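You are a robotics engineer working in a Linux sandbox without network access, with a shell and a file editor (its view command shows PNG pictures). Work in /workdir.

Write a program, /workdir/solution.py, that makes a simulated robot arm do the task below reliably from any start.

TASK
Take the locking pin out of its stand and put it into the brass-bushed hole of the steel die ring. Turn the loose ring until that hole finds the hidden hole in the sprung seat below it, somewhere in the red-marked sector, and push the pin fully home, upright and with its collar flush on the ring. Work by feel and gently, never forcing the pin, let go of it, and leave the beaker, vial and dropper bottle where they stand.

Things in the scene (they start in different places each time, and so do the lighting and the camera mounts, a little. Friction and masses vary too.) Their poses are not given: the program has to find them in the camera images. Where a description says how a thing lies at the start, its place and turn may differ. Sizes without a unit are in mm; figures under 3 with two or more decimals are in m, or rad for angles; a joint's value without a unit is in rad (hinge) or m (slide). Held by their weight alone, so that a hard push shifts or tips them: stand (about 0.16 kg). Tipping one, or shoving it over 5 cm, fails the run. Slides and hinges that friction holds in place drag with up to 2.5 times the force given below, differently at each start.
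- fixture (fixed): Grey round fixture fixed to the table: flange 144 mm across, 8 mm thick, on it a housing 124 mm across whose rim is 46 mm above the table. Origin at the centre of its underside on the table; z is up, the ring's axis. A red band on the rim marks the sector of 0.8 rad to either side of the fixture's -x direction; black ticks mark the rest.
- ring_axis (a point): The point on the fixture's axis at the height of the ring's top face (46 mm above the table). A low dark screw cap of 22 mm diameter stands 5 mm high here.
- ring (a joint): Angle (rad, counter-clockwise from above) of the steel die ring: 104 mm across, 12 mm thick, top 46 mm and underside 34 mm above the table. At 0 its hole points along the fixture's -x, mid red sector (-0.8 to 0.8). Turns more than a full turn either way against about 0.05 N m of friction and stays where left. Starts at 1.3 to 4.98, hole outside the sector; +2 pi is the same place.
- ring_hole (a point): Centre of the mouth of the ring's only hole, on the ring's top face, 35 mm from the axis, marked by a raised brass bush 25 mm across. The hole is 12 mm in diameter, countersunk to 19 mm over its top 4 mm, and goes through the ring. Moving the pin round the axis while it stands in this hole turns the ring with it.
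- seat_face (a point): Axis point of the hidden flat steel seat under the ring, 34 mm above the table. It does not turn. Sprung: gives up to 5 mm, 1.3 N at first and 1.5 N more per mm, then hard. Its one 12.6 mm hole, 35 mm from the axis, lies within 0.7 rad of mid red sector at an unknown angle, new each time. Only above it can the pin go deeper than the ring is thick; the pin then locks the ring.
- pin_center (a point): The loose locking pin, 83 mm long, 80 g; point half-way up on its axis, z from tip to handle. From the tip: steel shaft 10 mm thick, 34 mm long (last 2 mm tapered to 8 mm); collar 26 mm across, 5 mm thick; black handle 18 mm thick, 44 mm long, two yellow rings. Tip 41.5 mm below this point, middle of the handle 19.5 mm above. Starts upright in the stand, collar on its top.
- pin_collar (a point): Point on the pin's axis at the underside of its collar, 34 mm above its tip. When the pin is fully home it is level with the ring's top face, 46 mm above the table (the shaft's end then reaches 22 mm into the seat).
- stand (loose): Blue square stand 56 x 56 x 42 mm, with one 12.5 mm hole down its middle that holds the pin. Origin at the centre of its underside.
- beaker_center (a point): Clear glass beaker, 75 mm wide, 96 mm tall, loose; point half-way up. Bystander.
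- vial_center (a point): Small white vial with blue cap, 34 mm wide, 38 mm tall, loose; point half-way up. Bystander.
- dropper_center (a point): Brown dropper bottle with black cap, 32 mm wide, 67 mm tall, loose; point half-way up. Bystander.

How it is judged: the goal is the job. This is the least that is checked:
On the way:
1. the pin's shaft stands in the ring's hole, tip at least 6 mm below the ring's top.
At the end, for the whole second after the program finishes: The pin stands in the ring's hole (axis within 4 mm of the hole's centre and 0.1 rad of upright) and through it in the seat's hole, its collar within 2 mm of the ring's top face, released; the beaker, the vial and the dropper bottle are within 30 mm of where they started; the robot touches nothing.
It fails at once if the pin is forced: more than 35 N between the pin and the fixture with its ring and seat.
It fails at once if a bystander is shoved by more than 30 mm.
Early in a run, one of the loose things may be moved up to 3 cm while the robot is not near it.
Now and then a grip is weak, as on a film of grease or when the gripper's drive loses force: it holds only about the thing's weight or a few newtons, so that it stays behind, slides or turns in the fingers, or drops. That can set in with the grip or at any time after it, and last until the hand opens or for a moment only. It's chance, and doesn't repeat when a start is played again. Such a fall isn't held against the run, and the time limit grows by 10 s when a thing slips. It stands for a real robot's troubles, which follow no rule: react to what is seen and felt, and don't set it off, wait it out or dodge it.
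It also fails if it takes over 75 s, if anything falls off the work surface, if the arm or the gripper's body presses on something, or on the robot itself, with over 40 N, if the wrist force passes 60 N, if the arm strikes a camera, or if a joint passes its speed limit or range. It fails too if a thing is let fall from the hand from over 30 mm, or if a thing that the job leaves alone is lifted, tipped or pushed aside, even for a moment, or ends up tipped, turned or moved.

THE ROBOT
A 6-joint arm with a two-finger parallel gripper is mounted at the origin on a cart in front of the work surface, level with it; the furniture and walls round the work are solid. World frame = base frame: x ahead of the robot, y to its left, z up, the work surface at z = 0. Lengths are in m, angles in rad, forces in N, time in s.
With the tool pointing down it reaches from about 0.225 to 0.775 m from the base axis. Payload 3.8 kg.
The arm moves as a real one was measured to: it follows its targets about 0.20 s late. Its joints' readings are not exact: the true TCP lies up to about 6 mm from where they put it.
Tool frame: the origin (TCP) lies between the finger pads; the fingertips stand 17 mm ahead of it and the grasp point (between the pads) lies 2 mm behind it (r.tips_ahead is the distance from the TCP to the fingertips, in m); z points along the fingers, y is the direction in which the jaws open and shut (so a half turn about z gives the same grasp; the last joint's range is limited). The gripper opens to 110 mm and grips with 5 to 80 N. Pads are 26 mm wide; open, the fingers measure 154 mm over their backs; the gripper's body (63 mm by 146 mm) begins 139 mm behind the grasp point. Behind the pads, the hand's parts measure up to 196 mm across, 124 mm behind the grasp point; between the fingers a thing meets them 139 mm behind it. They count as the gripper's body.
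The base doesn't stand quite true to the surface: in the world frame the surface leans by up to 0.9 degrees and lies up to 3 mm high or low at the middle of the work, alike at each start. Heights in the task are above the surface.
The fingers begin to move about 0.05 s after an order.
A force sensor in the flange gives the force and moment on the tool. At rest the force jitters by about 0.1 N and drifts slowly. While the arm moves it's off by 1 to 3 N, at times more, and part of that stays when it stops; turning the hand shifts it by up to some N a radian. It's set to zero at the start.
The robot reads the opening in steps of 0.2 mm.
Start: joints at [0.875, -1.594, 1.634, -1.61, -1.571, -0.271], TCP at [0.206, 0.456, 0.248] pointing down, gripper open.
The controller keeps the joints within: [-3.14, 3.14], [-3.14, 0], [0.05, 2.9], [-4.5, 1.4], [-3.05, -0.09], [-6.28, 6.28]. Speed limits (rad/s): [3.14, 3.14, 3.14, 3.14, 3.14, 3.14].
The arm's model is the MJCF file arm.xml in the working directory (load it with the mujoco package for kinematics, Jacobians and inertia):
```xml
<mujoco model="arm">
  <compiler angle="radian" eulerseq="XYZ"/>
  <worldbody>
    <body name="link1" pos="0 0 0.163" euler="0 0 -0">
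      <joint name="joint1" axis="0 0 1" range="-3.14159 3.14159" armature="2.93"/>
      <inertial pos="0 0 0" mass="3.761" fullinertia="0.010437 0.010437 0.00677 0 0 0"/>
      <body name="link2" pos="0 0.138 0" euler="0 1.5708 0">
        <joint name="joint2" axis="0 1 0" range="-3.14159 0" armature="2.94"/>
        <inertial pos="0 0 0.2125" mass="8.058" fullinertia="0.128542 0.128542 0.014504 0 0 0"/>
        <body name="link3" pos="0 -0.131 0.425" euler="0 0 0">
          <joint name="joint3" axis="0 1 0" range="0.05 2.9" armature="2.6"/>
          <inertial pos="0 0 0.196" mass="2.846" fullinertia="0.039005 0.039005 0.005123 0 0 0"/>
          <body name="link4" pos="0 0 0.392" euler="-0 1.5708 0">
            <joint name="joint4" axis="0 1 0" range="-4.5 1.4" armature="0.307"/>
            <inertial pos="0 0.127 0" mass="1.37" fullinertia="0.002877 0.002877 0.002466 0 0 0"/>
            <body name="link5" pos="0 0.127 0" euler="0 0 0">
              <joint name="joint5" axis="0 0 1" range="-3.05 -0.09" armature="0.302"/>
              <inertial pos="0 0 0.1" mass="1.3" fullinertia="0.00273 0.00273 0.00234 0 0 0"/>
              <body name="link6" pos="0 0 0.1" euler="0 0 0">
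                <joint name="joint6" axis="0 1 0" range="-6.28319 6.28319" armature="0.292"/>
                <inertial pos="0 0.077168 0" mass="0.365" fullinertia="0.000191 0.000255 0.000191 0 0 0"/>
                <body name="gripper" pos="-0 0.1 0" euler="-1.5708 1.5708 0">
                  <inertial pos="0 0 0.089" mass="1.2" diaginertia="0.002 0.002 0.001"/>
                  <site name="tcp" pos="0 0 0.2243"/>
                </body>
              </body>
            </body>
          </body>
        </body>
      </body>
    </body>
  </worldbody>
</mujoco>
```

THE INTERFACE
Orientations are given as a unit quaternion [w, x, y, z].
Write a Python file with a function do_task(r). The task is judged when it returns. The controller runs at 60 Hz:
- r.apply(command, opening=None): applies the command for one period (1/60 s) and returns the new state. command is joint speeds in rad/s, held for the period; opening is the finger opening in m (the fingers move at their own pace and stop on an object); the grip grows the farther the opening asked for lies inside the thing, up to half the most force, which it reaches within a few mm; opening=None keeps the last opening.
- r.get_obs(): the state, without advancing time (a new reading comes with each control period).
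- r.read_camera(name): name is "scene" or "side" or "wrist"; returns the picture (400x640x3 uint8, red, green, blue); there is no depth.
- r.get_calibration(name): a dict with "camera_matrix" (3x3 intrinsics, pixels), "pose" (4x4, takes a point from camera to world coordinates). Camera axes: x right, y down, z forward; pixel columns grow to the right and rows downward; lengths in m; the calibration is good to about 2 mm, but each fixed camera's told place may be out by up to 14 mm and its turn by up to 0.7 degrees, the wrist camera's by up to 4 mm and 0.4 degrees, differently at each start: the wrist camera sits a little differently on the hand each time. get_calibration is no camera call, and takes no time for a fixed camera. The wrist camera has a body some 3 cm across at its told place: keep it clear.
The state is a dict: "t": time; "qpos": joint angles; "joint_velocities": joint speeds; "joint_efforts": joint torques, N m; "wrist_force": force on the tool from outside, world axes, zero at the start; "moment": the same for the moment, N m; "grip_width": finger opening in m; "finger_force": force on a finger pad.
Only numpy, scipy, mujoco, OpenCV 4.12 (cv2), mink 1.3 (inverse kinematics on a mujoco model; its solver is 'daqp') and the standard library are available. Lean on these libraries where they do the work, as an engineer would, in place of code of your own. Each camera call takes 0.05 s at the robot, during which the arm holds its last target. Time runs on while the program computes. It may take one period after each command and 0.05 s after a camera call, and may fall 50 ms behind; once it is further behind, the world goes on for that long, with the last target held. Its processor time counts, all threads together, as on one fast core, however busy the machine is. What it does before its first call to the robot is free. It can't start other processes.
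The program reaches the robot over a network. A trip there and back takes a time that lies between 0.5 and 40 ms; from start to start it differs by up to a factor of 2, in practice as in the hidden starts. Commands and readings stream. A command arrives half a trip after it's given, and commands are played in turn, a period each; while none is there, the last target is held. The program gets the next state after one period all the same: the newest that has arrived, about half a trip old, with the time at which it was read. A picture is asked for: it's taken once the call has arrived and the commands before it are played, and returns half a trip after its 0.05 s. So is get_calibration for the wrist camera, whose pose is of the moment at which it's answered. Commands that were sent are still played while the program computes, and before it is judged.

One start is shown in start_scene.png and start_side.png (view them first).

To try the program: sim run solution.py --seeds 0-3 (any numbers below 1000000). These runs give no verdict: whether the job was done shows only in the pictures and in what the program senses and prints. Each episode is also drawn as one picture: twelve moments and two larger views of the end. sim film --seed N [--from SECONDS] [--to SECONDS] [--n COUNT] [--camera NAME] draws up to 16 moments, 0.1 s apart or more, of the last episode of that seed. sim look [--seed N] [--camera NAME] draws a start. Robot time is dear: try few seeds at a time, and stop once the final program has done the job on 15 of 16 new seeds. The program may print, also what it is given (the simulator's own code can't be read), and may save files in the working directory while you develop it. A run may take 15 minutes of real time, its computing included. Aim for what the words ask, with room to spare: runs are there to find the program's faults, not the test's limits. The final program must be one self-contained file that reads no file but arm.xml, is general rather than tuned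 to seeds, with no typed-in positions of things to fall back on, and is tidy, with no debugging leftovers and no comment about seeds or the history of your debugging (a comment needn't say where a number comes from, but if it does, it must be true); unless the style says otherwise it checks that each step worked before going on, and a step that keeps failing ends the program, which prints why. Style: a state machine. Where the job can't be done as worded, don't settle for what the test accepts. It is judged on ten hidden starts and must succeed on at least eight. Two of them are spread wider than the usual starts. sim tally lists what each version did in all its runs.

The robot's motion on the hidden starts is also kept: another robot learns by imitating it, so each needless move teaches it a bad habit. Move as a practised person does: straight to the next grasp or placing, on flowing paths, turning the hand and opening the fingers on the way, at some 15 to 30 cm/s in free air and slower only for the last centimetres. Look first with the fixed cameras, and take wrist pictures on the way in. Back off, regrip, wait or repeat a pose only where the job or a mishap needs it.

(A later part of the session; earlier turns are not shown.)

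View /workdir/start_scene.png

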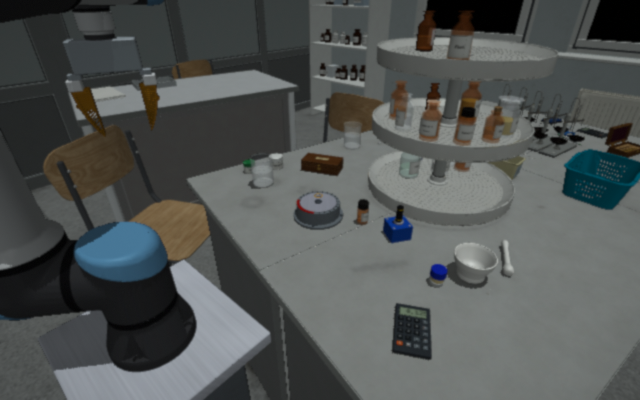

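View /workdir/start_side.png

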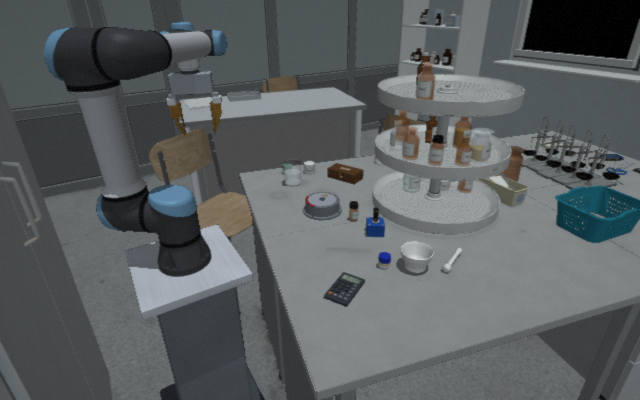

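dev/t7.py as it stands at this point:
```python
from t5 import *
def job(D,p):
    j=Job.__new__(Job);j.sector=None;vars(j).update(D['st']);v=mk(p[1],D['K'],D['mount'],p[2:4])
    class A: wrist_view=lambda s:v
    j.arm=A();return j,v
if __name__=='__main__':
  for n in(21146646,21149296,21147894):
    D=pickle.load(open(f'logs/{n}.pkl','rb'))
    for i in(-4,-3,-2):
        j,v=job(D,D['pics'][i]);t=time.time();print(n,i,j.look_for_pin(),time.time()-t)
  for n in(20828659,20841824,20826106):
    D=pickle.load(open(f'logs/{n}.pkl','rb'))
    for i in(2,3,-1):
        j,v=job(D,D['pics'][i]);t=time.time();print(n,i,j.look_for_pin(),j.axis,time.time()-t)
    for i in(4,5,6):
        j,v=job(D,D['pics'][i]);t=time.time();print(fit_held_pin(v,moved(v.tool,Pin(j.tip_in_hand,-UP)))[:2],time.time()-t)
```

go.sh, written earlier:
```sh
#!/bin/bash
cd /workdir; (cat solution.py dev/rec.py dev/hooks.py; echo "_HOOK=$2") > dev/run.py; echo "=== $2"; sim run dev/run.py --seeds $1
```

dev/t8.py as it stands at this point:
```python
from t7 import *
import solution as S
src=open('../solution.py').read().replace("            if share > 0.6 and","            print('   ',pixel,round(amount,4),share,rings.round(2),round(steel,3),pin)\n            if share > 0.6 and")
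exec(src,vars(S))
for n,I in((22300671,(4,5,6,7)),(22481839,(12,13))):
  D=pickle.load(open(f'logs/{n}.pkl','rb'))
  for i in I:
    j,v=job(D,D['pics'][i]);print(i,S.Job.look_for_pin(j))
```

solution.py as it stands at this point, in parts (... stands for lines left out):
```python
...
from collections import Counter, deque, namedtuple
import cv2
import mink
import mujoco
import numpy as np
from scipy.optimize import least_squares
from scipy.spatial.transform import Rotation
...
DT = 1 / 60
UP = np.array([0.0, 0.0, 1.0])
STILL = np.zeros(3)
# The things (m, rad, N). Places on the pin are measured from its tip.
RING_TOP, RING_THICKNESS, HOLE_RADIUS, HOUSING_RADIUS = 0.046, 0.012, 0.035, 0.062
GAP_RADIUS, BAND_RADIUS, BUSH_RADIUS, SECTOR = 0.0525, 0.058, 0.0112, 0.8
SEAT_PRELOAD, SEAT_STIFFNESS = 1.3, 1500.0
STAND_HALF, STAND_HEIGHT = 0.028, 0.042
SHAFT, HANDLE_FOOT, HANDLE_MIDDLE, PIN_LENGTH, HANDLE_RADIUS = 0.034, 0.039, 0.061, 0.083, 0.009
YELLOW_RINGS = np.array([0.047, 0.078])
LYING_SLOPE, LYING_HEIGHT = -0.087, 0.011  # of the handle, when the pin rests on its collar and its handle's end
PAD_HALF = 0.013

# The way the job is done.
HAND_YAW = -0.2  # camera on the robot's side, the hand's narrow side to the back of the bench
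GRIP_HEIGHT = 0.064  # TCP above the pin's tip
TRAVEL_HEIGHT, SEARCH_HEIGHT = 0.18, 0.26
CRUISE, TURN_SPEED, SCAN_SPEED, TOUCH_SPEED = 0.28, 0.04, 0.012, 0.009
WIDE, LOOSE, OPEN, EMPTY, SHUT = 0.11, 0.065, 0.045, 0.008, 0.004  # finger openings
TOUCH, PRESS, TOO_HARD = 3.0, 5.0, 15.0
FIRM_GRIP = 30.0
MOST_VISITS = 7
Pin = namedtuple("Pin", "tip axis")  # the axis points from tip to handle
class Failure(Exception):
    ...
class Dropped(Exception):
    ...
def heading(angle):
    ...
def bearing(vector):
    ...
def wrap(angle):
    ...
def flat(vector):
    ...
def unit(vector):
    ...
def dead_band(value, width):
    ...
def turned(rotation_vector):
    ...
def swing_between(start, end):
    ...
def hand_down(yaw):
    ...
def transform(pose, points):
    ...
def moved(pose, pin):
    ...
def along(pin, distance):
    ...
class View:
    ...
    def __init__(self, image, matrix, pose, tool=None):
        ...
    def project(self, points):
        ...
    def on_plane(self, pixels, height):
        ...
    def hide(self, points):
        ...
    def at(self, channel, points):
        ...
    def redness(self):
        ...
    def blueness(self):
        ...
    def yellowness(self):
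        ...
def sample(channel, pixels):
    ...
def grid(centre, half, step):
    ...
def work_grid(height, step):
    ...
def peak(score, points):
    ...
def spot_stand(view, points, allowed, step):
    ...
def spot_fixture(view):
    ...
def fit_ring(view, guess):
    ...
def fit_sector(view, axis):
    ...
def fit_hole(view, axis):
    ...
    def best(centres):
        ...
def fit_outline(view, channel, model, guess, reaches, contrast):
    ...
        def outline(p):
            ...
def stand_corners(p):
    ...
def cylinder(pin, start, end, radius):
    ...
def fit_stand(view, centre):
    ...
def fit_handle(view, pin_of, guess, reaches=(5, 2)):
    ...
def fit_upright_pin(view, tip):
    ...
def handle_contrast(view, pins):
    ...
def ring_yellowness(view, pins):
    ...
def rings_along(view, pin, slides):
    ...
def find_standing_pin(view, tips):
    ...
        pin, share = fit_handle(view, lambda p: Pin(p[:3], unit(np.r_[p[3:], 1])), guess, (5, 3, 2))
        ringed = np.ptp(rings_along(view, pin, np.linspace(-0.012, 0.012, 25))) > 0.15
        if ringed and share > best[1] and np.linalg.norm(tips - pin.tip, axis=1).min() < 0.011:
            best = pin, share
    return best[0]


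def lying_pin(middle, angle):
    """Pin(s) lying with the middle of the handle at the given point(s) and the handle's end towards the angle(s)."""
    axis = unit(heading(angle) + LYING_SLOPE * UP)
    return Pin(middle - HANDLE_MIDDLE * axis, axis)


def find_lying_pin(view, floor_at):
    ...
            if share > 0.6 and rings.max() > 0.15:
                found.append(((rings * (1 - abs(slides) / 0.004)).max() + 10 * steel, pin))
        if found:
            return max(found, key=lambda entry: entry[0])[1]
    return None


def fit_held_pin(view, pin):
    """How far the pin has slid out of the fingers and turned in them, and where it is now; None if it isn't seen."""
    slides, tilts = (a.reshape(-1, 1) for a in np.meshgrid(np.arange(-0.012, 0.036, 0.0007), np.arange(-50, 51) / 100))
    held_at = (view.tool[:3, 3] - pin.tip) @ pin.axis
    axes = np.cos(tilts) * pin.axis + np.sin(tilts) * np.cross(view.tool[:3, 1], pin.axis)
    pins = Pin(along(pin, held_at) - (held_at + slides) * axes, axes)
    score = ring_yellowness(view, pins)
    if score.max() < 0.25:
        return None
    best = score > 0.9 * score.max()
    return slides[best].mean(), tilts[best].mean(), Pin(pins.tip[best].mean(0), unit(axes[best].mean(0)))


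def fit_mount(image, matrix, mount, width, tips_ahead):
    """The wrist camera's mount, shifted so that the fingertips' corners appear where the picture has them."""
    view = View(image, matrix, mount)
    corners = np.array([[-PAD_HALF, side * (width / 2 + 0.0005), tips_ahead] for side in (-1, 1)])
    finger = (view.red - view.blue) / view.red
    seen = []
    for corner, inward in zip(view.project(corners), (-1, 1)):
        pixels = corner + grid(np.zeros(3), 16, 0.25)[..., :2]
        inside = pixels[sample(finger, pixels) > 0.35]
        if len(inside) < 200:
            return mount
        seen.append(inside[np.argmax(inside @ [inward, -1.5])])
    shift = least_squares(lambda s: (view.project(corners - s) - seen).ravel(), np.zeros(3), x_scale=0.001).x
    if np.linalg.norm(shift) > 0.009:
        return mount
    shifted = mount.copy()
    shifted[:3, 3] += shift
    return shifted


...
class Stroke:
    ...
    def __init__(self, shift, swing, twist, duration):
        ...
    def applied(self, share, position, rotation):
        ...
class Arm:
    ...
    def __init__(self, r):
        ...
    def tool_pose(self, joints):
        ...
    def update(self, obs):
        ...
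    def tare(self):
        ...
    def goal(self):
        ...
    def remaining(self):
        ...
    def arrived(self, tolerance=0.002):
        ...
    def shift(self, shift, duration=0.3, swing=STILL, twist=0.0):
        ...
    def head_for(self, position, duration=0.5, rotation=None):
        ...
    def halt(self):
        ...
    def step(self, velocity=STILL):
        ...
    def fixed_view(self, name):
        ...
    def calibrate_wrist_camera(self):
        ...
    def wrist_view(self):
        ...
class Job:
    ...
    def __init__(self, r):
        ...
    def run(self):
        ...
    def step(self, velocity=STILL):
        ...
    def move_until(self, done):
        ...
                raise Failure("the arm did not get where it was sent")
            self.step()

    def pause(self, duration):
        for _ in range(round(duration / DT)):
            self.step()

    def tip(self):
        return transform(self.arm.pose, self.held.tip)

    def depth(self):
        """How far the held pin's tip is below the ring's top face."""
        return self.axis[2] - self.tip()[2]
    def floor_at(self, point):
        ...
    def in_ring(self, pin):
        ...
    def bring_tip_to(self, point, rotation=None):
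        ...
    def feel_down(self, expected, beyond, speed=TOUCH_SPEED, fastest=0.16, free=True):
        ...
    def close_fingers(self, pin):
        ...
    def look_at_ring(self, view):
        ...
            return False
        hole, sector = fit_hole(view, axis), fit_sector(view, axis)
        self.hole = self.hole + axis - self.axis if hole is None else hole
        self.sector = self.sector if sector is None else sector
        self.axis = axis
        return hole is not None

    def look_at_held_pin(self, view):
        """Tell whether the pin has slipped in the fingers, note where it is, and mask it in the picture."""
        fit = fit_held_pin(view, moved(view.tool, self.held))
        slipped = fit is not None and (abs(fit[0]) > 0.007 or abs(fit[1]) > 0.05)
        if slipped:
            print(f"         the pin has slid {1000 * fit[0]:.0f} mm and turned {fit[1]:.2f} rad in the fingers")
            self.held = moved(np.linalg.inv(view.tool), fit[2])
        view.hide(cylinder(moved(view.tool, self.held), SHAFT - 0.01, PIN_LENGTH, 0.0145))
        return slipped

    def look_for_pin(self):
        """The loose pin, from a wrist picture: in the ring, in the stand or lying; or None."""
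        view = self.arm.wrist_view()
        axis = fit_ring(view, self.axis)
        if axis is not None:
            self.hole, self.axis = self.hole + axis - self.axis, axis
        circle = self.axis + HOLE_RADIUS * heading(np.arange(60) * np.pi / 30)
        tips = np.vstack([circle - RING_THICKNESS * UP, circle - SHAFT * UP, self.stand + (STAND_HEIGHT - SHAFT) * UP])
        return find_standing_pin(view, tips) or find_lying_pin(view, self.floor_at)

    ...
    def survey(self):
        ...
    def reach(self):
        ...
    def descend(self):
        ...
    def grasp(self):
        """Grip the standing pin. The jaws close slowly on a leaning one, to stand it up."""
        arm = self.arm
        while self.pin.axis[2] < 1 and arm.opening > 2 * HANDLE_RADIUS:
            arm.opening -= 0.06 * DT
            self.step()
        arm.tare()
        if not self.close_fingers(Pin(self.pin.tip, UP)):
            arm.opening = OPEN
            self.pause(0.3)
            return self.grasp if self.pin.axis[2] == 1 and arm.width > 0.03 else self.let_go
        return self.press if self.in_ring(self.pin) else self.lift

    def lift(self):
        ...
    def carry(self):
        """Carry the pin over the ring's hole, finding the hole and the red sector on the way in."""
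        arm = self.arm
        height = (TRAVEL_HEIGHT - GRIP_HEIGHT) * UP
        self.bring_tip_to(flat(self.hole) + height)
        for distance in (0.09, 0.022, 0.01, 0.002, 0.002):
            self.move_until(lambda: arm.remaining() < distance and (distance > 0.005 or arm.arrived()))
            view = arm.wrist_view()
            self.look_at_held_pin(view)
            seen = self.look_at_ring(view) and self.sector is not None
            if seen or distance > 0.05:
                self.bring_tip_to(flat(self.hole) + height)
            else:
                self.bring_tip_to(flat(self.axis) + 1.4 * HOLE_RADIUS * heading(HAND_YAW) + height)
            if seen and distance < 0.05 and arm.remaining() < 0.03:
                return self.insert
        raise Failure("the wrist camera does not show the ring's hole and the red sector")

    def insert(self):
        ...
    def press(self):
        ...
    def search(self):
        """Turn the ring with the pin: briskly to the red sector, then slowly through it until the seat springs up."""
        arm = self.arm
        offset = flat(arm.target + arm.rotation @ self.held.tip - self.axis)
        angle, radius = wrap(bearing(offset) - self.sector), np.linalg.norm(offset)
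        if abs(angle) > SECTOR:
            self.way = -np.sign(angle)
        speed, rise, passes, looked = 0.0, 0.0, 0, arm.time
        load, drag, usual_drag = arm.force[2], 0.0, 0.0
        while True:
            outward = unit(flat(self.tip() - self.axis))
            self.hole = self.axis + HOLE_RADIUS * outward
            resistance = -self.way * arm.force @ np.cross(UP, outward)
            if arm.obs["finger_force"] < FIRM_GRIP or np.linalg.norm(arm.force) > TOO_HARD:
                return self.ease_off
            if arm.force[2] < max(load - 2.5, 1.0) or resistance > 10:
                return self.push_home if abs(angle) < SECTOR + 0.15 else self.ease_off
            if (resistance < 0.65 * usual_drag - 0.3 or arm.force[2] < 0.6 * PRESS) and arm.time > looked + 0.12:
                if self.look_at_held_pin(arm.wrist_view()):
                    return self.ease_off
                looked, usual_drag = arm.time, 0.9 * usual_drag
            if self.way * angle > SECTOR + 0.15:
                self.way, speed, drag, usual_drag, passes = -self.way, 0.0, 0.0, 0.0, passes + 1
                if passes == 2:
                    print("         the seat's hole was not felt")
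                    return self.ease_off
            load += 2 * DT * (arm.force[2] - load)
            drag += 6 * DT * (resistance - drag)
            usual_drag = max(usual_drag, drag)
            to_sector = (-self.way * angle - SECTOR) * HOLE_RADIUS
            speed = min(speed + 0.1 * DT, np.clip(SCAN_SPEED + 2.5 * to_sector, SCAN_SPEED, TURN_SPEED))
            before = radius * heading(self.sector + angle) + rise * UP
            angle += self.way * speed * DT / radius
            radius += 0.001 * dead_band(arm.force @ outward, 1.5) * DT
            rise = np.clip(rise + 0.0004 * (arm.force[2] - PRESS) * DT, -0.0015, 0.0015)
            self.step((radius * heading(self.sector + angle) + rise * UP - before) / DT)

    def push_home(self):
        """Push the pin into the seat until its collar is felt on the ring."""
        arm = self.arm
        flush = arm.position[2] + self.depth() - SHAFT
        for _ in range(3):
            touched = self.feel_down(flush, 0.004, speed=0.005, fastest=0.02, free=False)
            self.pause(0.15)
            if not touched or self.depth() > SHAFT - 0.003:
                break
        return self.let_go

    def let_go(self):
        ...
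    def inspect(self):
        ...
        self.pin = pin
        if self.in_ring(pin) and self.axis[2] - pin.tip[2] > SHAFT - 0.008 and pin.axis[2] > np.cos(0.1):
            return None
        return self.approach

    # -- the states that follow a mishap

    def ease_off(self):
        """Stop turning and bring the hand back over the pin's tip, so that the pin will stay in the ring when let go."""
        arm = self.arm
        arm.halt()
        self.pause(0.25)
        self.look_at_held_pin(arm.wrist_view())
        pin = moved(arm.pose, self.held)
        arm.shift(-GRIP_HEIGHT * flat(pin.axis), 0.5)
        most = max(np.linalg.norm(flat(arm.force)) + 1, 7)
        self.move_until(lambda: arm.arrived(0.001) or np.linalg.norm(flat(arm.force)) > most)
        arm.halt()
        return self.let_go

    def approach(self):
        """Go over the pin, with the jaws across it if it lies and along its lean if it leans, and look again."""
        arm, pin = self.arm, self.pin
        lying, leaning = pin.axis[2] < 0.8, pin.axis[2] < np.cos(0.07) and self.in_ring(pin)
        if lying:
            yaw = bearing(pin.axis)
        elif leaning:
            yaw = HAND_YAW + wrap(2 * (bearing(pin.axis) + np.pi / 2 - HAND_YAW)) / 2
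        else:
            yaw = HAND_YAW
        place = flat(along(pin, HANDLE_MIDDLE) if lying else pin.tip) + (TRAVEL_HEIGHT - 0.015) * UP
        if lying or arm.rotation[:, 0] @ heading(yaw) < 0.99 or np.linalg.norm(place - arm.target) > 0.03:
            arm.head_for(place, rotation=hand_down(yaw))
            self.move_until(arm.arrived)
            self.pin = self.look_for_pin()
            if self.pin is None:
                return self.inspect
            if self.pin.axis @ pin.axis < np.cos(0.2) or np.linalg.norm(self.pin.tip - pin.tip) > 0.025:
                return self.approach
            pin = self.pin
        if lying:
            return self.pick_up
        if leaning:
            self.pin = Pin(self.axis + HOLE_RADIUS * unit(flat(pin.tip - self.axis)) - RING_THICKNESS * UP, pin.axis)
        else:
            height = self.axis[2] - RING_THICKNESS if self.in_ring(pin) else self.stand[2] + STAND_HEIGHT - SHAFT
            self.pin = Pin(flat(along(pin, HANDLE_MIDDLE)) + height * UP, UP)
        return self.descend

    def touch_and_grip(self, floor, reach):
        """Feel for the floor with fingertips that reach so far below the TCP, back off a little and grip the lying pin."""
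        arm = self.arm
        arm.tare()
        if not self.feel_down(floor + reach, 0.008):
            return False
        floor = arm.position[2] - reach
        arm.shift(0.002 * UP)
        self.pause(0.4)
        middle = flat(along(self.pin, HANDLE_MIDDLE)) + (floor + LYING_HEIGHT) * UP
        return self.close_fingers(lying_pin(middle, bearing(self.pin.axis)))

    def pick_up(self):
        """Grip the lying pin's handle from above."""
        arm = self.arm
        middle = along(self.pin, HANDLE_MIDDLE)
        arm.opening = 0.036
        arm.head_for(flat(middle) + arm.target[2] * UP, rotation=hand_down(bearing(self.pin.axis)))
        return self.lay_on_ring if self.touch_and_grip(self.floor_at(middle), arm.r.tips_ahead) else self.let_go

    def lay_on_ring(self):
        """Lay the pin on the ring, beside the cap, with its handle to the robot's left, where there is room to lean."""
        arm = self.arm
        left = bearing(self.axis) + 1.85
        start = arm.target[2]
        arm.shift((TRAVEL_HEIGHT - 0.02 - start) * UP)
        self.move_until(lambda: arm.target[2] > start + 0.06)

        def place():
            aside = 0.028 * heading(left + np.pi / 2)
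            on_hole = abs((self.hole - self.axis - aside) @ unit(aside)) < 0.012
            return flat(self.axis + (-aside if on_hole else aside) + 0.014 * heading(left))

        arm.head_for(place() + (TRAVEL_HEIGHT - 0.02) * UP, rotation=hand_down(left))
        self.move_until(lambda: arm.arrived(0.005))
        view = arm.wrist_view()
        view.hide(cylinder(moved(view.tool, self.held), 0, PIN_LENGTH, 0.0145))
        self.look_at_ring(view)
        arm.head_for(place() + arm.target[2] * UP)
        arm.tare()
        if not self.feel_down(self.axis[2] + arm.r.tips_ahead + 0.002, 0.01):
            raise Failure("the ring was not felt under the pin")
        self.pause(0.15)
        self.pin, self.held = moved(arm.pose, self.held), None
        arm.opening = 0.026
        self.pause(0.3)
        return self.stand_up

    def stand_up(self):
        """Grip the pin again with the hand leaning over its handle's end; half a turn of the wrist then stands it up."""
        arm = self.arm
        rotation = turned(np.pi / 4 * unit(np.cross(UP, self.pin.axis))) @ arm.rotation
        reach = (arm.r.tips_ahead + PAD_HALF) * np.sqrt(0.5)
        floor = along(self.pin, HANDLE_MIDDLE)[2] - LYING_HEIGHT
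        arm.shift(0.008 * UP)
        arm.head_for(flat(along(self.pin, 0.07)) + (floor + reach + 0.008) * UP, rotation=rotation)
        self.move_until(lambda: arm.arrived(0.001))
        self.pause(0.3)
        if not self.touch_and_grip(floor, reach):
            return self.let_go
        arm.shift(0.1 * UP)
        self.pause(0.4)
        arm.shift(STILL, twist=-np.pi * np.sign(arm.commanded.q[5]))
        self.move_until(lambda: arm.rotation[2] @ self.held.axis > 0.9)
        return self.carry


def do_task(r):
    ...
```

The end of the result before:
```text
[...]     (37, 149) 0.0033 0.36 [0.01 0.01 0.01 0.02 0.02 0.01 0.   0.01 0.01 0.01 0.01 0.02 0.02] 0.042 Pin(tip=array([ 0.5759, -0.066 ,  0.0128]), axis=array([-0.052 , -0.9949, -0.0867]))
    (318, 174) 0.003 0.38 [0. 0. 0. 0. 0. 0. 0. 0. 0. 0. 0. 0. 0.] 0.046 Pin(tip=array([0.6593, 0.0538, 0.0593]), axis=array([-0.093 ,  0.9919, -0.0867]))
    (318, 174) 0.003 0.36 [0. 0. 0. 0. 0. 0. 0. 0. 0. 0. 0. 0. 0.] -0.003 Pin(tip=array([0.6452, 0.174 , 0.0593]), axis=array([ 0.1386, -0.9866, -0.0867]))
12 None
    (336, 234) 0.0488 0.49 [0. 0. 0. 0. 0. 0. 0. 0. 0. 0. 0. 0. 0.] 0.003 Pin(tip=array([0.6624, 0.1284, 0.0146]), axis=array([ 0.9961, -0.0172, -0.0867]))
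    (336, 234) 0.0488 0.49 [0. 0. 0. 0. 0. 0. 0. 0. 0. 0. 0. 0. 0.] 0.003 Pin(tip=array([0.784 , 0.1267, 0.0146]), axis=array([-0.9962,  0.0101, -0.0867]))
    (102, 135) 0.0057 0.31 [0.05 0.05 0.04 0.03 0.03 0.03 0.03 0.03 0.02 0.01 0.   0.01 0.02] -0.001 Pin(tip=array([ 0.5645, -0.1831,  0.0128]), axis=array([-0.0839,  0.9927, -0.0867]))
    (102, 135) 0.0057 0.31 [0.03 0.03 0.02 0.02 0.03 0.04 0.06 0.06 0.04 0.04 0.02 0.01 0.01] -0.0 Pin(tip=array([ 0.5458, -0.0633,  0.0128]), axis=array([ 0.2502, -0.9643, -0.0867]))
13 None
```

```bash
cd /workdir; python - <<'E'
s=open('solution.py').read()
def rep(a,b):
    global s
    assert s.count(a)==1,a
    s=s.replace(a,b)
def cut(a,b,new):
    global s
    s=s[:s.index(a)]+new+s[s.index(b):]
rep('''LYING_SLOPE, LYING_HEIGHT = -0.087, 0.011  # of the handle, when the pin rests on its collar and its handle's end
''','''# Slope of a fallen pin and height of its handle's middle: lying flat, tip propped up, handle propped up.
FLAT, TIP_UP, HANDLE_UP = (-0.087, 0.011), (-0.65, 0.02), (0.65, 0.038)
''')
cut('def lying_pin(','def fit_mount','''def lying_pin(middle, angle, slope):
    """Pin(s) lying with the middle of the handle at the given point(s) and the handle's end towards the angle(s)."""
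    axis = unit(heading(angle) + slope * UP)
    return Pin(middle - HANDLE_MIDDLE * axis, axis)


def shaft_contrast(view, pin):
    """How much the lying pin's shaft differs from what is on both sides of it, in tint above all."""
    shaft = along(pin, np.arange(0.005, 0.03, 0.002)[:, None])
    beside = 0.009 * unit(np.cross(UP, pin.axis))
    points = np.stack([shaft - beside, shaft, shaft + beside])
    red, green, blue = (np.log(view.at(channel, points) + 1) for channel in (view.red, view.green, view.blue))
    violet = (red + blue) / 2 - green
    return (10 * (violet[1] - violet[::2]).min(0) + np.minimum(abs(green[1] - green[::2]).min(0), 0.3)).mean()


def fit_lying_pin(view, pixel, floor):
    """The fallen pin whose handle appears near the pixel, or None."""
    middles = grid(view.on_plane([pixel], floor + FLAT[1])[0], 0.03, 0.003).reshape(-1, 3)
    angles = np.tile(np.arange(18) * np.pi / 18, len(middles))
    middles = np.repeat(middles, 18, 0)
    index = handle_contrast(view, lying_pin(middles, angles, FLAT[0])).argmax()
    slides = np.linspace(-0.007, 0.007, 29)
    best = None, 0.0
    for (slope, height), bonus in ((FLAT, 0.3), (TIP_UP, 0.0), (HANDLE_UP, 0.0)):
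        middle = view.on_plane([view.project(middles[index])], floor + height)[0]
        for angle in (angles[index], angles[index] + np.pi):
            pin, share = fit_handle(view, lambda p: lying_pin(np.r_[p[:2], middle[2]], p[2], slope), [*middle[:2], angle])
            rings = rings_along(view, pin, slides)
            pin = Pin(along(pin, slides[rings.argmax()]), pin.axis)
            score = share + rings.max() + 2 * shaft_contrast(view, pin) + bonus
            if share > 0.5 and np.ptp(rings) > 0.15 and score > best[1]:
                best = pin, score
    return best[0]


def find_lying_pin(view, floor_at):
    """The fallen pin, on a surface of height floor_at(point), or None. Thin yellow lines on black give it away."""
    brightness = np.maximum(view.red, view.blue)
    dark = cv2.erode(brightness, np.ones((7, 7))) < 0.45 * np.percentile(brightness[::8, ::8], 75)
    lines = cv2.morphologyEx(view.yellowness(), cv2.MORPH_TOPHAT, np.ones((5, 5)))
    yellow = (lines > 0.25) & (view.green > 0.75 * view.red) & dark
    density = cv2.blur(cv2.blur(yellow * view.clear, (41, 41)), (21, 21))
    for _ in range(4):
        _, amount, _, pixel = cv2.minMaxLoc(density)
        if amount < 0.006:
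            break
        pin = fit_lying_pin(view, pixel, floor_at(view.on_plane([pixel], RING_TOP / 2)[0]))
        if pin is not None:
            return pin
        cv2.circle(density, pixel, 45, 0, -1)
    return None


def fit_held_pin(view, pin, most_slide):
    """How far the pin has slid out of the fingers and turned in them, and where it is now; None if it isn't seen.

    Between the fingers, only the handle's two ends and its rings show, one above the other in the picture.
    """
    slides = np.arange(-min(most_slide, 0.012), most_slide, 0.0007)
    slides, tilts = (a.reshape(-1, 1) for a in np.meshgrid(slides, np.arange(-50, 51) / 100))
    jaws = view.tool[:3, 1]
    held_at = (view.tool[:3, 3] - pin.tip) @ pin.axis
    axes = np.cos(tilts) * pin.axis + np.sin(tilts) * np.cross(jaws, pin.axis)
    pins = Pin(along(pin, held_at) - (held_at + slides) * axes, axes)
    rims = view.project(np.stack([along(pins, place) + side * HANDLE_RADIUS * np.cross(jaws, axes)
                                  for place in (HANDLE_FOOT, PIN_LENGTH) for side in (-1, 1)], 1))
    ends = np.take_along_axis(rims, np.argsort(rims[..., 1:], axis=1), 1)[:, [0, -1]]
    outward, light = np.array([[0, -1.5], [0, 1.5]]), np.log(view.blue)
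    steps = np.clip(sample(light, ends + outward) - sample(light, ends - outward), -0.3, 0.6)
    score = steps.mean(1) + ring_yellowness(view, pins) - 3 * abs(slides[:, 0])
    if score.max() < 0.45:
        return None
    best = score > score.max() - 0.04
    return slides[best].mean(), tilts[best].mean(), Pin(pins.tip[best].mean(0), unit(axes[best].mean(0)))


''')
cut('    def look_at_held_pin','    def look_for_pin','''    def look_at_held_pin(self, view, hanging=False):
        """Tell whether the pin has shifted in the fingers, note where it is, and mask it in the picture."""
        fit = fit_held_pin(view, moved(view.tool, self.held), 0.036 if hanging else 0.005)
        shifted = fit is not None and (abs(fit[0]) > 0.006 or abs(fit[1]) > 0.04)
        if shifted:
            print(f"         the pin is {1000 * fit[0]:.0f} mm and {fit[1]:.2f} rad from its place in the fingers")
            self.held = moved(np.linalg.inv(view.tool), fit[2])
        view.hide(cylinder(moved(view.tool, self.held), SHAFT - 0.01, PIN_LENGTH, 0.0145))
        return shifted

''')
rep("            self.look_at_held_pin(view)\n","            self.look_at_held_pin(view, hanging=True)\n")
rep("if (resistance < 0.65 * usual_drag - 0.3 or arm.force[2] < 0.6 * PRESS) and arm.time > looked + 0.12:",
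    "slack = usual_drag > 1.5 and resistance < 0.6 * usual_drag or arm.force[2] < 0.6 * PRESS\n            if slack and arm.time > looked + 0.12:")
rep('''        return self.press if self.in_ring(self.pin) else self.lift
''','''        if not self.in_ring(self.pin):
            return self.lift
        if self.look_at_held_pin(arm.wrist_view()):
            self.bring_tip_to(self.tip())
            self.move_until(lambda: arm.arrived(0.0005))
        return self.press
''')
cut('    def ease_off','    def approach','''    def ease_off(self):
        """Stop turning, bring the hand back over the pin's tip and unload the seat, which would toss a freed pin out."""
        arm = self.arm
        arm.halt()
        self.pause(0.25)
        self.look_at_held_pin(arm.wrist_view())
        arm.shift(-GRIP_HEIGHT * flat(arm.rotation @ self.held.axis), 0.7)
        most = max(np.linalg.norm(flat(arm.force)) + 1, 6)
        self.move_until(lambda: arm.arrived(0.001) or np.linalg.norm(flat(arm.force)) > most)
        arm.halt()
        arm.shift(np.clip(arm.force[2] - SEAT_PRELOAD, 0, 6) / SEAT_STIFFNESS * UP)
        for _ in range(round(0.5 / DT)):
            self.step(0.002 * dead_band(flat(arm.force), 1.0))
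        self.held, arm.opening = None, min(arm.width, 2 * HANDLE_RADIUS)
        self.ramp_fingers(0.03)
        return self.let_go

''')
rep('''        while self.pin.axis[2] < 1 and arm.opening > 2 * HANDLE_RADIUS:
            arm.opening -= 0.06 * DT
            self.step()
''','''        if self.pin.axis[2] < 1 or self.in_ring(self.pin):
            self.ramp_fingers(2 * HANDLE_RADIUS)
''')
rep("if self.pin.axis[2] < 1 or self.in_ring(self.pin):","if self.in_ring(self.pin):")
rep("The jaws close slowly on a leaning one, to stand it up.","In the ring it may lean, so there the jaws close slowly, to stand it up.")
rep('''    def tip(self):''','''    def ramp_fingers(self, opening):
        for self.arm.opening in np.linspace(self.arm.opening, opening, 1 + int(abs(opening - self.arm.opening) / 0.0008)):
            self.step()

    def tip(self):''')
rep('''            if not touched or self.depth() > SHAFT - 0.003:
                break
        return self.let_go
''','''            if not touched or self.depth() > SHAFT - 0.003:
                return self.let_go
        return self.ease_off
''')
rep('''    def touch_and_grip(self, floor, reach):
        """Feel for the floor with fingertips that reach so far below the TCP, back off a little and grip the lying pin."""
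        arm = self.arm
        arm.tare()
        if not self.feel_down(floor + reach, 0.008):
            return False
''','''    def touch_and_grip(self, floor, reach, highest):
        """Feel for the floor with fingers that reach so far below the TCP, back off a little and grip the lying pin.

        The hand goes slowly from the given height on, below which the fingers might meet something else.
        """
        arm = self.arm
        arm.tare()
        if not self.feel_down(highest + reach, highest - floor + 0.008, speed=0.012):
            return False
''')
rep("(floor + LYING_HEIGHT) * UP\n        return self.close_fingers(lying_pin(middle, bearing(self.pin.axis)))","(floor + FLAT[1]) * UP\n        return self.close_fingers(lying_pin(middle, bearing(self.pin.axis), FLAT[0]))")
rep('''        return self.lay_on_ring if self.touch_and_grip(self.floor_at(middle), arm.r.tips_ahead) else self.let_go
''','''        floor = highest = self.floor_at(middle)
        if np.linalg.norm(flat(middle - self.stand)) < STAND_HALF + 0.04:
            highest = self.stand[2] + STAND_HEIGHT
        if np.linalg.norm(flat(middle - self.axis)) < HOUSING_RADIUS + 0.04:
            highest = self.axis[2]
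        return self.lay_on_ring if self.touch_and_grip(floor, arm.r.tips_ahead, highest) else self.let_go
''')
rep("[2] - LYING_HEIGHT","[2] - FLAT[1]")
rep("self.touch_and_grip(floor, reach):","self.touch_and_grip(floor, reach, floor):")
rep('''if not self.feel_down(self.axis[2] + arm.r.tips_ahead + 0.002, 0.01):''','''if not self.feel_down(self.axis[2] + arm.r.tips_ahead + 0.012, 0.02, speed=0.012):''')
rep("lying, leaning = pin.axis[2] < 0.8,","lying, leaning = pin.axis[2] < 0.8,")
rep("self.pin.axis @ pin.axis < np.cos(0.2) or np.linalg.norm(self.pin.tip - pin.tip) > 0.025:","self.pin.axis @ pin.axis < np.cos(0.25) or np.linalg.norm(flat(self.pin.tip - pin.tip)) > 0.025:")
open('solution.py','w').write(s)
E
cd dev; cat > t8.py <<'E'
from t7 import *
import solution as S
src=open('../solution.py').read().replace("            if share > 0.5 and np","            print('      ',slope,share,rings.max().round(2),shaft_contrast(view,pin).round(2),score.round(2)) if share>.5 else 0\n            if share > 0.5 and np")
exec(src,vars(S))
for n,I in((22300671,(4,5,6,7)),(22481839,(12,13,14,16)),(22032633,(6,7,8,10,14,15)),(21146646,(-4,)),(21149296,(-3,)),(21147894,(-2,))):
  D=pickle.load(open(f'logs/{n}.pkl','rb'))
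  for i in I:
    j,v=job(D,D['pics'][i]);t=time.time();print(n,i,S.Job.look_for_pin(j),round(time.time()-t,2))
for n,I in((22481839,(4,5,6,7,10,11)),(22393735,(4,5,6)),(21680527,(4,5)),(20826106,(5,6)),(20841824,(5,6)),(20828659,(5,6))):
  D=pickle.load(open(f'logs/{n}.pkl','rb'))
  for i in I:
    j,v=job(D,D['pics'][i]);t=time.time();print(n,i,[(lambda f:f and np.array(f[:2]))(S.fit_held_pin(v,moved(v.tool,Pin(.0643*UP,-UP)),m)) for m in(.036,.005)],round(time.time()-t,3))
E
python t8.py
```

```text
       -0.087 0.99 0.65 0.33 2.6
       -0.087 0.96 0.61 -0.03 1.81
       -0.65 0.85 0.01 0.33 1.52
       -0.65 0.87 0.01 0.01 0.89
       0.65 0.52 0.14 0.24 1.15
       0.65 0.62 0.19 0.07 0.95
22300671 4 Pin(tip=array([ 0.4124, -0.1029,  0.0097]), axis=array([ 0.1646,  0.9825, -0.0867])) 0.41
       -0.087 0.76 0.69 0.33 2.41
       -0.087 0.79 0.61 -0.01 1.68
       -0.65 0.89 0.02 0.33 1.57
       -0.65 0.7 0.69 -0.03 1.33
       0.65 0.57 0.55 0.32 1.76
       0.65 0.68 0.02 0.02 0.74
22300671 5 Pin(tip=array([ 0.4122, -0.1028,  0.0101]), axis=array([ 0.1663,  0.9823, -0.0867])) 0.19
       -0.087 1.0 0.66 0.34 2.64
       -0.087 0.98 0.64 -0.02 1.87
       -0.65 0.86 0.64 0.33 2.15
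       -0.65 0.83 0.0 -0.02 0.79
       0.65 0.79 0.0 0.32 1.42
       0.65 0.64 0.65 -0.03 1.23
22300671 6 Pin(tip=array([ 0.4125, -0.1036,  0.0097]), axis=array([ 0.1653,  0.9824, -0.0867])) 0.18
       -0.087 0.77 0.69 0.36 2.48
       -0.087 0.8 0.52 -0.01 1.59
       -0.65 0.9 0.01 0.32 1.54
       -0.65 0.71 0.69 -0.02 1.37
       0.65 0.57 0.51 0.32 1.72
       0.65 0.68 0.04 -0.03 0.66
22300671 7 Pin(tip=array([ 0.412 , -0.103 ,  0.0101]), axis=array([ 0.1694,  0.9817, -0.0867])) 0.15
22481839 12 None 0.27
       -0.65 0.58 0.58 0.28 1.72
       0.65 0.56 0.32 0.02 0.92
22481839 13 Pin(tip=array([0.6757, 0.1231, 0.0497]), axis=array([ 0.8363,  0.0606, -0.545 ])) 0.27
22481839 14 None 0.39
22481839 16 None 0.19
       -0.087 0.99 0.48 -0.04 1.69
       -0.087 1.0 0.47 -0.06 1.65
       -0.65 0.93 0.01 -0.01 0.91
       -0.65 0.86 0.26 -0.05 1.02
       0.65 0.58 0.5 -0.02 1.03
       0.65 0.59 0.04 0.05 0.73
22032633 6 Pin(tip=array([0.3907, 0.1815, 0.0129]), axis=array([-0.9848,  0.1505, -0.0867])) 0.3
       -0.087 0.93 0.55 -0.21 1.35
       -0.087 0.99 0.49 0.17 2.11
       -0.65 0.84 0.0 0.0 0.84
       -0.65 0.86 0.5 0.18 1.73
       0.65 0.71 0.49 -0.01 1.19
       0.65 0.77 0.0 0.16 1.08
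22032633 7 Pin(tip=array([0.2684, 0.2005, 0.013 ]), axis=array([ 0.9842, -0.1541, -0.0867])) 0.25
       -0.087 1.0 0.42 -0.35 1.03
       -0.087 0.99 0.48 0.07 1.91
       -0.65 0.8 0.01 0.01 0.82
       -0.65 0.83 0.45 0.09 1.46
       0.65 0.52 0.01 0.04 0.62
22032633 8 Pin(tip=array([0.2673, 0.2006, 0.014 ]), axis=array([ 0.9848, -0.1505, -0.0867])) 0.27
       -0.087 0.99 0.47 -0.09 1.57
       -0.087 1.0 0.43 -0.03 1.67
       -0.65 0.94 0.0 -0.03 0.89
       -0.65 0.88 0.37 -0.08 1.1
       0.65 0.84 0.49 0.01 1.36
       0.65 0.82 0.01 0.1 1.03
22032633 10 Pin(tip=array([0.2657, 0.1994, 0.0148]), axis=array([ 0.9848, -0.1506, -0.0867])) 0.27
       -0.087 0.96 0.45 -0.03 1.65
       -0.087 0.99 0.46 0.78 3.31
       -0.65 0.86 0.46 -0.11 1.1
       -0.65 0.82 0.0 0.8 2.42
       0.65 0.68 0.0 0.03 0.75
       0.65 0.56 0.19 0.67 2.09
22032633 14 Pin(tip=array([0.3748, 0.209 , 0.0594]), axis=array([ 0.5936, -0.8001, -0.0867])) 0.27
       -0.087 0.7 0.43 -0.01 1.42
       -0.087 0.74 0.21 -0.01 1.22
       -0.65 0.79 0.0 0.03 0.85
       -0.65 0.65 0.38 -0.05 0.93
22032633 15 Pin(tip=array([0.451 , 0.1065, 0.0601]), axis=array([-0.5916,  0.8016, -0.0867])) 0.26
       -0.087 1.0 0.45 0.42 2.59
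       -0.087 0.95 0.43 0.11 1.9
       -0.65 0.88 0.0 0.42 1.72
       -0.65 0.87 0.0 0.06 0.99
       0.65 0.57 0.23 0.35 1.5
       0.65 0.61 0.09 -0.02 0.67
21146646 -4 Pin(tip=array([0.5266, 0.0098, 0.0084]), axis=array([-0.1125,  0.9899, -0.0867])) 0.27
       -0.087 0.81 0.56 0.58 2.82
       -0.087 0.82 0.49 -0.04 1.53
       -0.65 0.78 0.01 0.45 1.7
       -0.65 0.73 0.0 -0.04 0.64
       0.65 0.56 0.02 -0.04 0.49
21149296 -3 Pin(tip=array([ 0.5028, -0.1897,  0.0076]), axis=array([ 0.466 ,  0.8805, -0.0867])) 0.25
       -0.087 0.83 0.6 0.48 2.69
       -0.087 0.93 0.56 0.02 1.83
       -0.65 0.86 0.0 0.47 1.8
       -0.65 0.86 0.0 -0.01 0.83
       0.65 0.6 0.48 0.42 1.93
       0.65 0.67 0.1 -0.03 0.7
21147894 -2 Pin(tip=array([ 0.47  , -0.0998,  0.009 ]), axis=array([ 0.1566,  0.9839, -0.0867])) 0.28
22481839 4 [array([0.0001, 0.    ]), array([0.0001, 0.    ])] 0.023
22481839 5 [array([0.0001, 0.    ]), array([0.0001, 0.    ])] 0.022
22481839 6 [array([-0.008 ,  0.2654]), array([-0.0039,  0.2636])] 0.018
22481839 7 [array([-0.0061,  0.28  ]), array([-0.0025,  0.28  ])] 0.023
22481839 10 [array([0.0121, 0.    ]), array([-0.0026,  0.284 ])] 0.022
22481839 11 [array([0.0121, 0.    ]), array([-0.0029,  0.2883])] 0.02
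22393735 4 [array([-0.0026,  0.015 ]), array([-0.0026,  0.015 ])] 0.022
22393735 5 [array([-0.0025,  0.012 ]), array([-0.0025,  0.012 ])] 0.018
22393735 6 [array([-0.0026,  0.005 ]), array([-0.0026,  0.005 ])] 0.023
21680527 4 [array([0.0008, 0.01  ]), array([0.0008, 0.01  ])] 0.048
21680527 5 [array([0.0006, 0.01  ]), array([0.0006, 0.01  ])] 0.033
20826106 5 [array([-0.0006,  0.0167]), array([-0.0006,  0.0167])] 0.022
20826106 6 [array([-0.0008,  0.0125]), array([-0.0008,  0.0125])] 0.019
20841824 5 [array([-0.0027,  0.01  ]), array([-0.0027,  0.01  ])] 0.027
20841824 6 [array([-0.0029,  0.01  ]), array([-0.0029,  0.01  ])] 0.026
20828659 5 [array([-0.0009,  0.0183]), array([-0.0009,  0.0183])] 0.033
20828659 6 [array([-0.0012,  0.02  ]), array([-0.0011,  0.02  ])] 0.02
```

```bash
cd /workdir/dev; cat > t9.py <<'E'
from t7 import *
import solution as S
def cue(view,pin):
    b=unit(np.cross(UP,pin.axis))
    def col(P):
        r,g,bl=(np.log(view.at(c,P)+1) for c in(view.red,view.green,view.blue));return np.stack([g,5*((r+bl)/2-g)],-1)
    sh=along(pin,np.arange(.005,.03,.002)[:,None]);c=col(np.stack([sh+k*b for k in(-.0075,-.003,.003,.0075)]))
    d=np.minimum(np.linalg.norm(c[[0,3]]-c[[1,2]],axis=-1),.3).min(0).mean()
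    w=np.array([[along(pin,s)+k*b for k in(-.0115,-.0105,.0105,.0115)] for s in(.029,.0365,.044)]);c=col(w)
    e=np.minimum(np.linalg.norm(c[[0,2]]-c[1],axis=-1),.3).min(0).mean()
    return round(float(d),2),round(float(e),2)
ims=[]
for n,I in((22300671,(4,5,6,7)),(22481839,(13,)),(22032633,(6,7,8,10,11,14,15,16)),(21146646,(-4,-2)),(21149296,(-3,-4)),(21147894,(-2,))):
  D=pickle.load(open(f'logs/{n}.pkl','rb'))
  for i in I:
    j,v=job(D,D['pics'][i]);p=j.look_for_pin()
    if p is None or p.axis[2]>.8:print(n,i,p);continue
    q=lying_pin(along(p,.0625),bearing(-p.axis),-.087);q=Pin(along(q,-.0015),q.axis);print(n,i,cue(v,p),cue(v,q))
    s=np.arange(-.01,.135,.0003);w=np.arange(-.025,.025,.0003)
    ims.append(v.at(D['pics'][i][1][...,::-1].copy(),p.tip+s[None,:,None]*p.axis+w[:,None,None]*unit(np.cross(UP,p.axis))))
ims+=[0*ims[0]]*(-len(ims)%3)
cv2.imwrite('m2.png',np.vstack([np.hstack(ims[i:i+3]) for i in range(0,len(ims),3)]))
E
python t9.py
```

View /workdir/dev/m2.png

```text
22300671 4 (0.11, 0.22) (0.02, 0.02)
22300671 5 (0.1, 0.25) (0.01, 0.02)
22300671 6 (0.1, 0.15) (0.02, 0.01)
22300671 7 (0.12, 0.26) (0.01, 0.01)
22481839 13 (0.17, 0.04) (0.01, 0.01)
22032633 6 (0.04, 0.1) (0.16, 0.18)
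22032633 7 (0.07, 0.27) (0.02, 0.02)
22032633 8 (0.25, 0.19) (0.03, 0.03)
22032633 10 (0.18, 0.16) (0.04, 0.06)
22032633 11 (0.07, 0.26) (0.03, 0.01)
22032633 14 (0.12, 0.17) (0.12, 0.18)
22032633 15 (0.12, 0.3) (0.04, 0.1)
22032633 16 None
21146646 -4 (0.25, 0.3) (0.06, 0.03)
21146646 -2 (0.24, 0.27) (0.07, 0.06)
21149296 -3 (0.29, 0.3) (0.04, 0.03)
21149296 -4 (0.28, 0.3) (0.02, 0.03)
21147894 -2 (0.26, 0.28) (0.07, 0.03)
```

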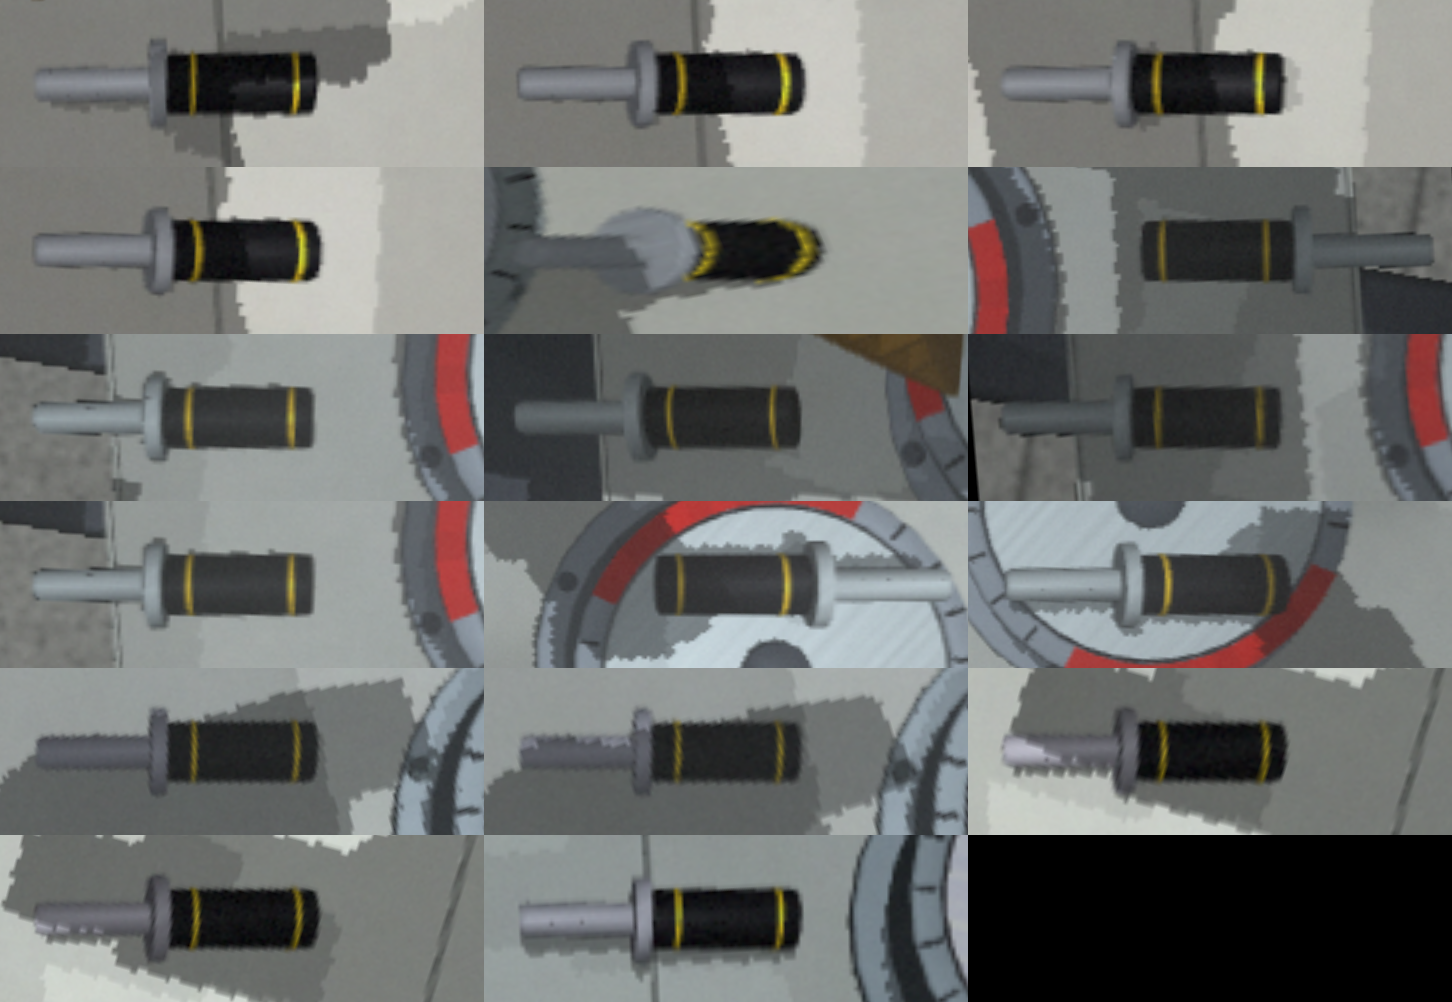

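```bash
cd /workdir; cat > dev/ed.py <<'E'
s=open('/workdir/solution.py').read()
def rep(a,b):
    global s
    assert s.count(a)==1,a
    s=s.replace(a,b);open('/workdir/solution.py','w').write(s)
def cut(a,b,new):
    global s
    s=s[:s.index(a)]+new+s[s.index(b):];open('/workdir/solution.py','w').write(s)
E
cd dev; python - <<'E'
from ed import *
cut('def shaft_contrast','def fit_lying_pin','''def steel_contrast(view, pin):
    """How clearly the lying pin's shaft and collar stand out, in brightness or in tint."""
    across = unit(np.cross(UP, pin.axis))

    def colours(places, offsets):
        points = along(pin, np.array(places)[:, None, None]) + np.array(offsets)[:, None] * across
        red, green, blue = (np.log(view.at(channel, points) + 1) for channel in (view.red, view.green, view.blue))
        return np.stack([green, 5 * ((red + blue) / 2 - green)], -1)

    def step(first, second):
        return np.minimum(np.linalg.norm(first - second, axis=-1), 0.3)

    shaft = np.arange(0.005, 0.03, 0.002)
    collar = colours([SHAFT - 0.005, SHAFT + 0.0025, SHAFT + 0.01], [-0.0115, -0.0105, 0.0105, 0.0115])
    return (step(colours(shaft, [-0.003, 0.003]), colours(shaft, [-0.0075, 0.0075])).min(1).mean()
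            + step(collar[::2], collar[1]).min(0).mean())


''')
rep('''            score = share + rings.max() + 2 * shaft_contrast(view, pin) + bonus
''','''            foot, past_end = view.at(view.blue, along(pin, np.array([[[HANDLE_FOOT], [PIN_LENGTH]]]) + 0.0015)
                                     + HANDLE_RADIUS * UP)[0]
            score = bonus + share + rings.max() + 3 * steel_contrast(view, pin) + 0.3 * np.sign(past_end - foot)
''')
rep('''def fit_held_pin(view, pin, most_slide):''','''def fit_held_pin(view, pin):''')
rep('''    slides = np.arange(-min(most_slide, 0.012), most_slide, 0.0007)
''','''    slides = np.arange(-0.016, 0.036, 0.0008)
''')
rep('''        fit = fit_held_pin(view, moved(view.tool, self.held), 0.036 if hanging else 0.005)
        shifted = fit is not None and (abs(fit[0]) > 0.006 or abs(fit[1]) > 0.04)
        if shifted:
            print(f"         the pin is {1000 * fit[0]:.0f} mm and {fit[1]:.2f} rad from its place in the fingers")
            self.held = moved(np.linalg.inv(view.tool), fit[2])
''','''        expected = moved(view.tool, self.held)
        slide, tilt, pin = fit_held_pin(view, expected) or (0.0, 0.0, expected)
        if not hanging:  # the seat holds the tip at its height, so what looks like a slide is a shift sideways
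            pin = Pin(view.on_plane([view.project(pin.tip)], expected.tip[2])[0], pin.axis)
        shifted = abs(slide) > 0.006 or abs(tilt) > 0.05
        if shifted:
            print(f"         the pin's tip is {1000 * np.linalg.norm(pin.tip - expected.tip):.0f} mm off in the fingers")
            self.held = moved(np.linalg.inv(view.tool), pin)
''')
E
sed -i 's/^def cue.*/def cue0(view,pin):/; s/print(n,i,cue(v,p),cue(v,q))/print(n,i,p)/' t9.py; python t9.py; ./go.sh 8 "drop('carry',.75)";  ./go.sh 10 "grease('search',.5,.0170)"
```

```text
22300671 4 Pin(tip=array([ 0.4124, -0.1029,  0.0097]), axis=array([ 0.1646,  0.9825, -0.0867]))
22300671 5 Pin(tip=array([ 0.4122, -0.1028,  0.0101]), axis=array([ 0.1663,  0.9823, -0.0867]))
22300671 6 Pin(tip=array([ 0.4125, -0.1036,  0.0097]), axis=array([ 0.1653,  0.9824, -0.0867]))
22300671 7 Pin(tip=array([ 0.412 , -0.103 ,  0.0101]), axis=array([ 0.1694,  0.9817, -0.0867]))
22481839 13 Pin(tip=array([0.6757, 0.1231, 0.0497]), axis=array([ 0.8363,  0.0606, -0.545 ]))
22032633 6 Pin(tip=array([0.2665, 0.2008, 0.0126]), axis=array([ 0.9838, -0.1569, -0.0867]))
22032633 7 Pin(tip=array([0.2684, 0.2005, 0.013 ]), axis=array([ 0.9842, -0.1541, -0.0867]))
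22032633 8 Pin(tip=array([0.2673, 0.2006, 0.014 ]), axis=array([ 0.9848, -0.1505, -0.0867]))
22032633 10 Pin(tip=array([0.2657, 0.1994, 0.0148]), axis=array([ 0.9848, -0.1506, -0.0867]))
22032633 11 Pin(tip=array([0.2685, 0.2006, 0.0132]), axis=array([ 0.9841, -0.1549, -0.0867]))
22032633 14 Pin(tip=array([0.3748, 0.209 , 0.0594]), axis=array([ 0.5936, -0.8001, -0.0867]))
22032633 15 Pin(tip=array([0.451 , 0.1065, 0.0601]), axis=array([-0.5916,  0.8016, -0.0867]))
22032633 16 None
21146646 -4 Pin(tip=array([0.5266, 0.0098, 0.0084]), axis=array([-0.1125,  0.9899, -0.0867]))
21146646 -2 Pin(tip=array([0.5275, 0.0098, 0.0084]), axis=array([-0.1164,  0.9894, -0.0867]))
21149296 -3 Pin(tip=array([ 0.5028, -0.1897,  0.0076]), axis=array([ 0.466 ,  0.8805, -0.0867]))
21149296 -4 Pin(tip=array([ 0.5035, -0.19  ,  0.0074]), axis=array([ 0.4599,  0.8837, -0.0867]))
21147894 -2 Pin(tip=array([ 0.47  , -0.0998,  0.009 ]), axis=array([ 0.1566,  0.9839, -0.0867]))
=== drop('carry',.75)
seed 8: ran (48.97 s, 0.33 s of it while the program computed)
  peaks (forces smoothed over 0.04 s; joint_speed as a share of its limit): {'wrist_N': 17.4, 'joint_speed': 0.61}
  printed:
      0.0 s  survey
      0.0 s  reach
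      3.2 s  descend
      4.6 s  grasp
      4.9 s  lift
      5.3 s  carry
             the pin slipped out of the fingers
      6.4 s  let_go
      7.3 s  inspect
      7.3 s  approach
      9.1 s  pick_up
     11.6 s  lay_on_ring
     19.0 s  stand_up
     24.4 s  carry
             the pin's tip is 5 mm off in the fingers
     25.0 s  insert
             the pin does not enter the hole
     28.5 s  carry
     29.1 s  insert
             the pin does not enter the hole
     32.8 s  carry
     33.3 s  insert
             the pin does not enter the hole
     36.9 s  carry
     37.4 s  insert
             the pin does not enter the hole
     41.1 s  carry
     41.6 s  insert
             the pin does not enter the hole
     45.3 s  carry
    stopped: the wrist camera does not show the ring's hole and the red sector
    dev/logs/22962152.pkl
seed 8 drawn, picture: /workdir/pics/film_16_8.png
1 run
=== grease('search',.5,.0170)
seed 10: ran (29.62 s, 0.26 s of it while the program computed)
  peaks (forces smoothed over 0.04 s; joint_speed as a share of its limit): {'wrist_N': 6.05, 'joint_speed': 0.52}
  printed:
      0.0 s  survey
      0.0 s  reach
      2.6 s  descend
      4.0 s  grasp
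      4.3 s  lift
      4.7 s  carry
      6.3 s  insert
      8.4 s  press
      9.3 s  search
             the pin's tip is 18 mm off in the fingers
     10.9 s  ease_off
     12.8 s  let_go
     13.7 s  inspect
     13.8 s  approach
     13.8 s  descend
     15.2 s  grasp
     16.0 s  press
     16.8 s  push_home
     17.4 s  ease_off
             the pin's tip is 2 mm off in the fingers
     19.2 s  let_go
     20.1 s  inspect
     20.2 s  approach
     20.2 s  descend
     21.6 s  grasp
     22.4 s  press
     22.9 s  search
     25.6 s  push_home
     27.2 s  let_go
     28.1 s  inspect
     28.2 s  done: the pin is home
    dev/logs/23095083.pkl
seed 10 drawn, picture: /workdir/pics/film_17_10.png
1 run
```

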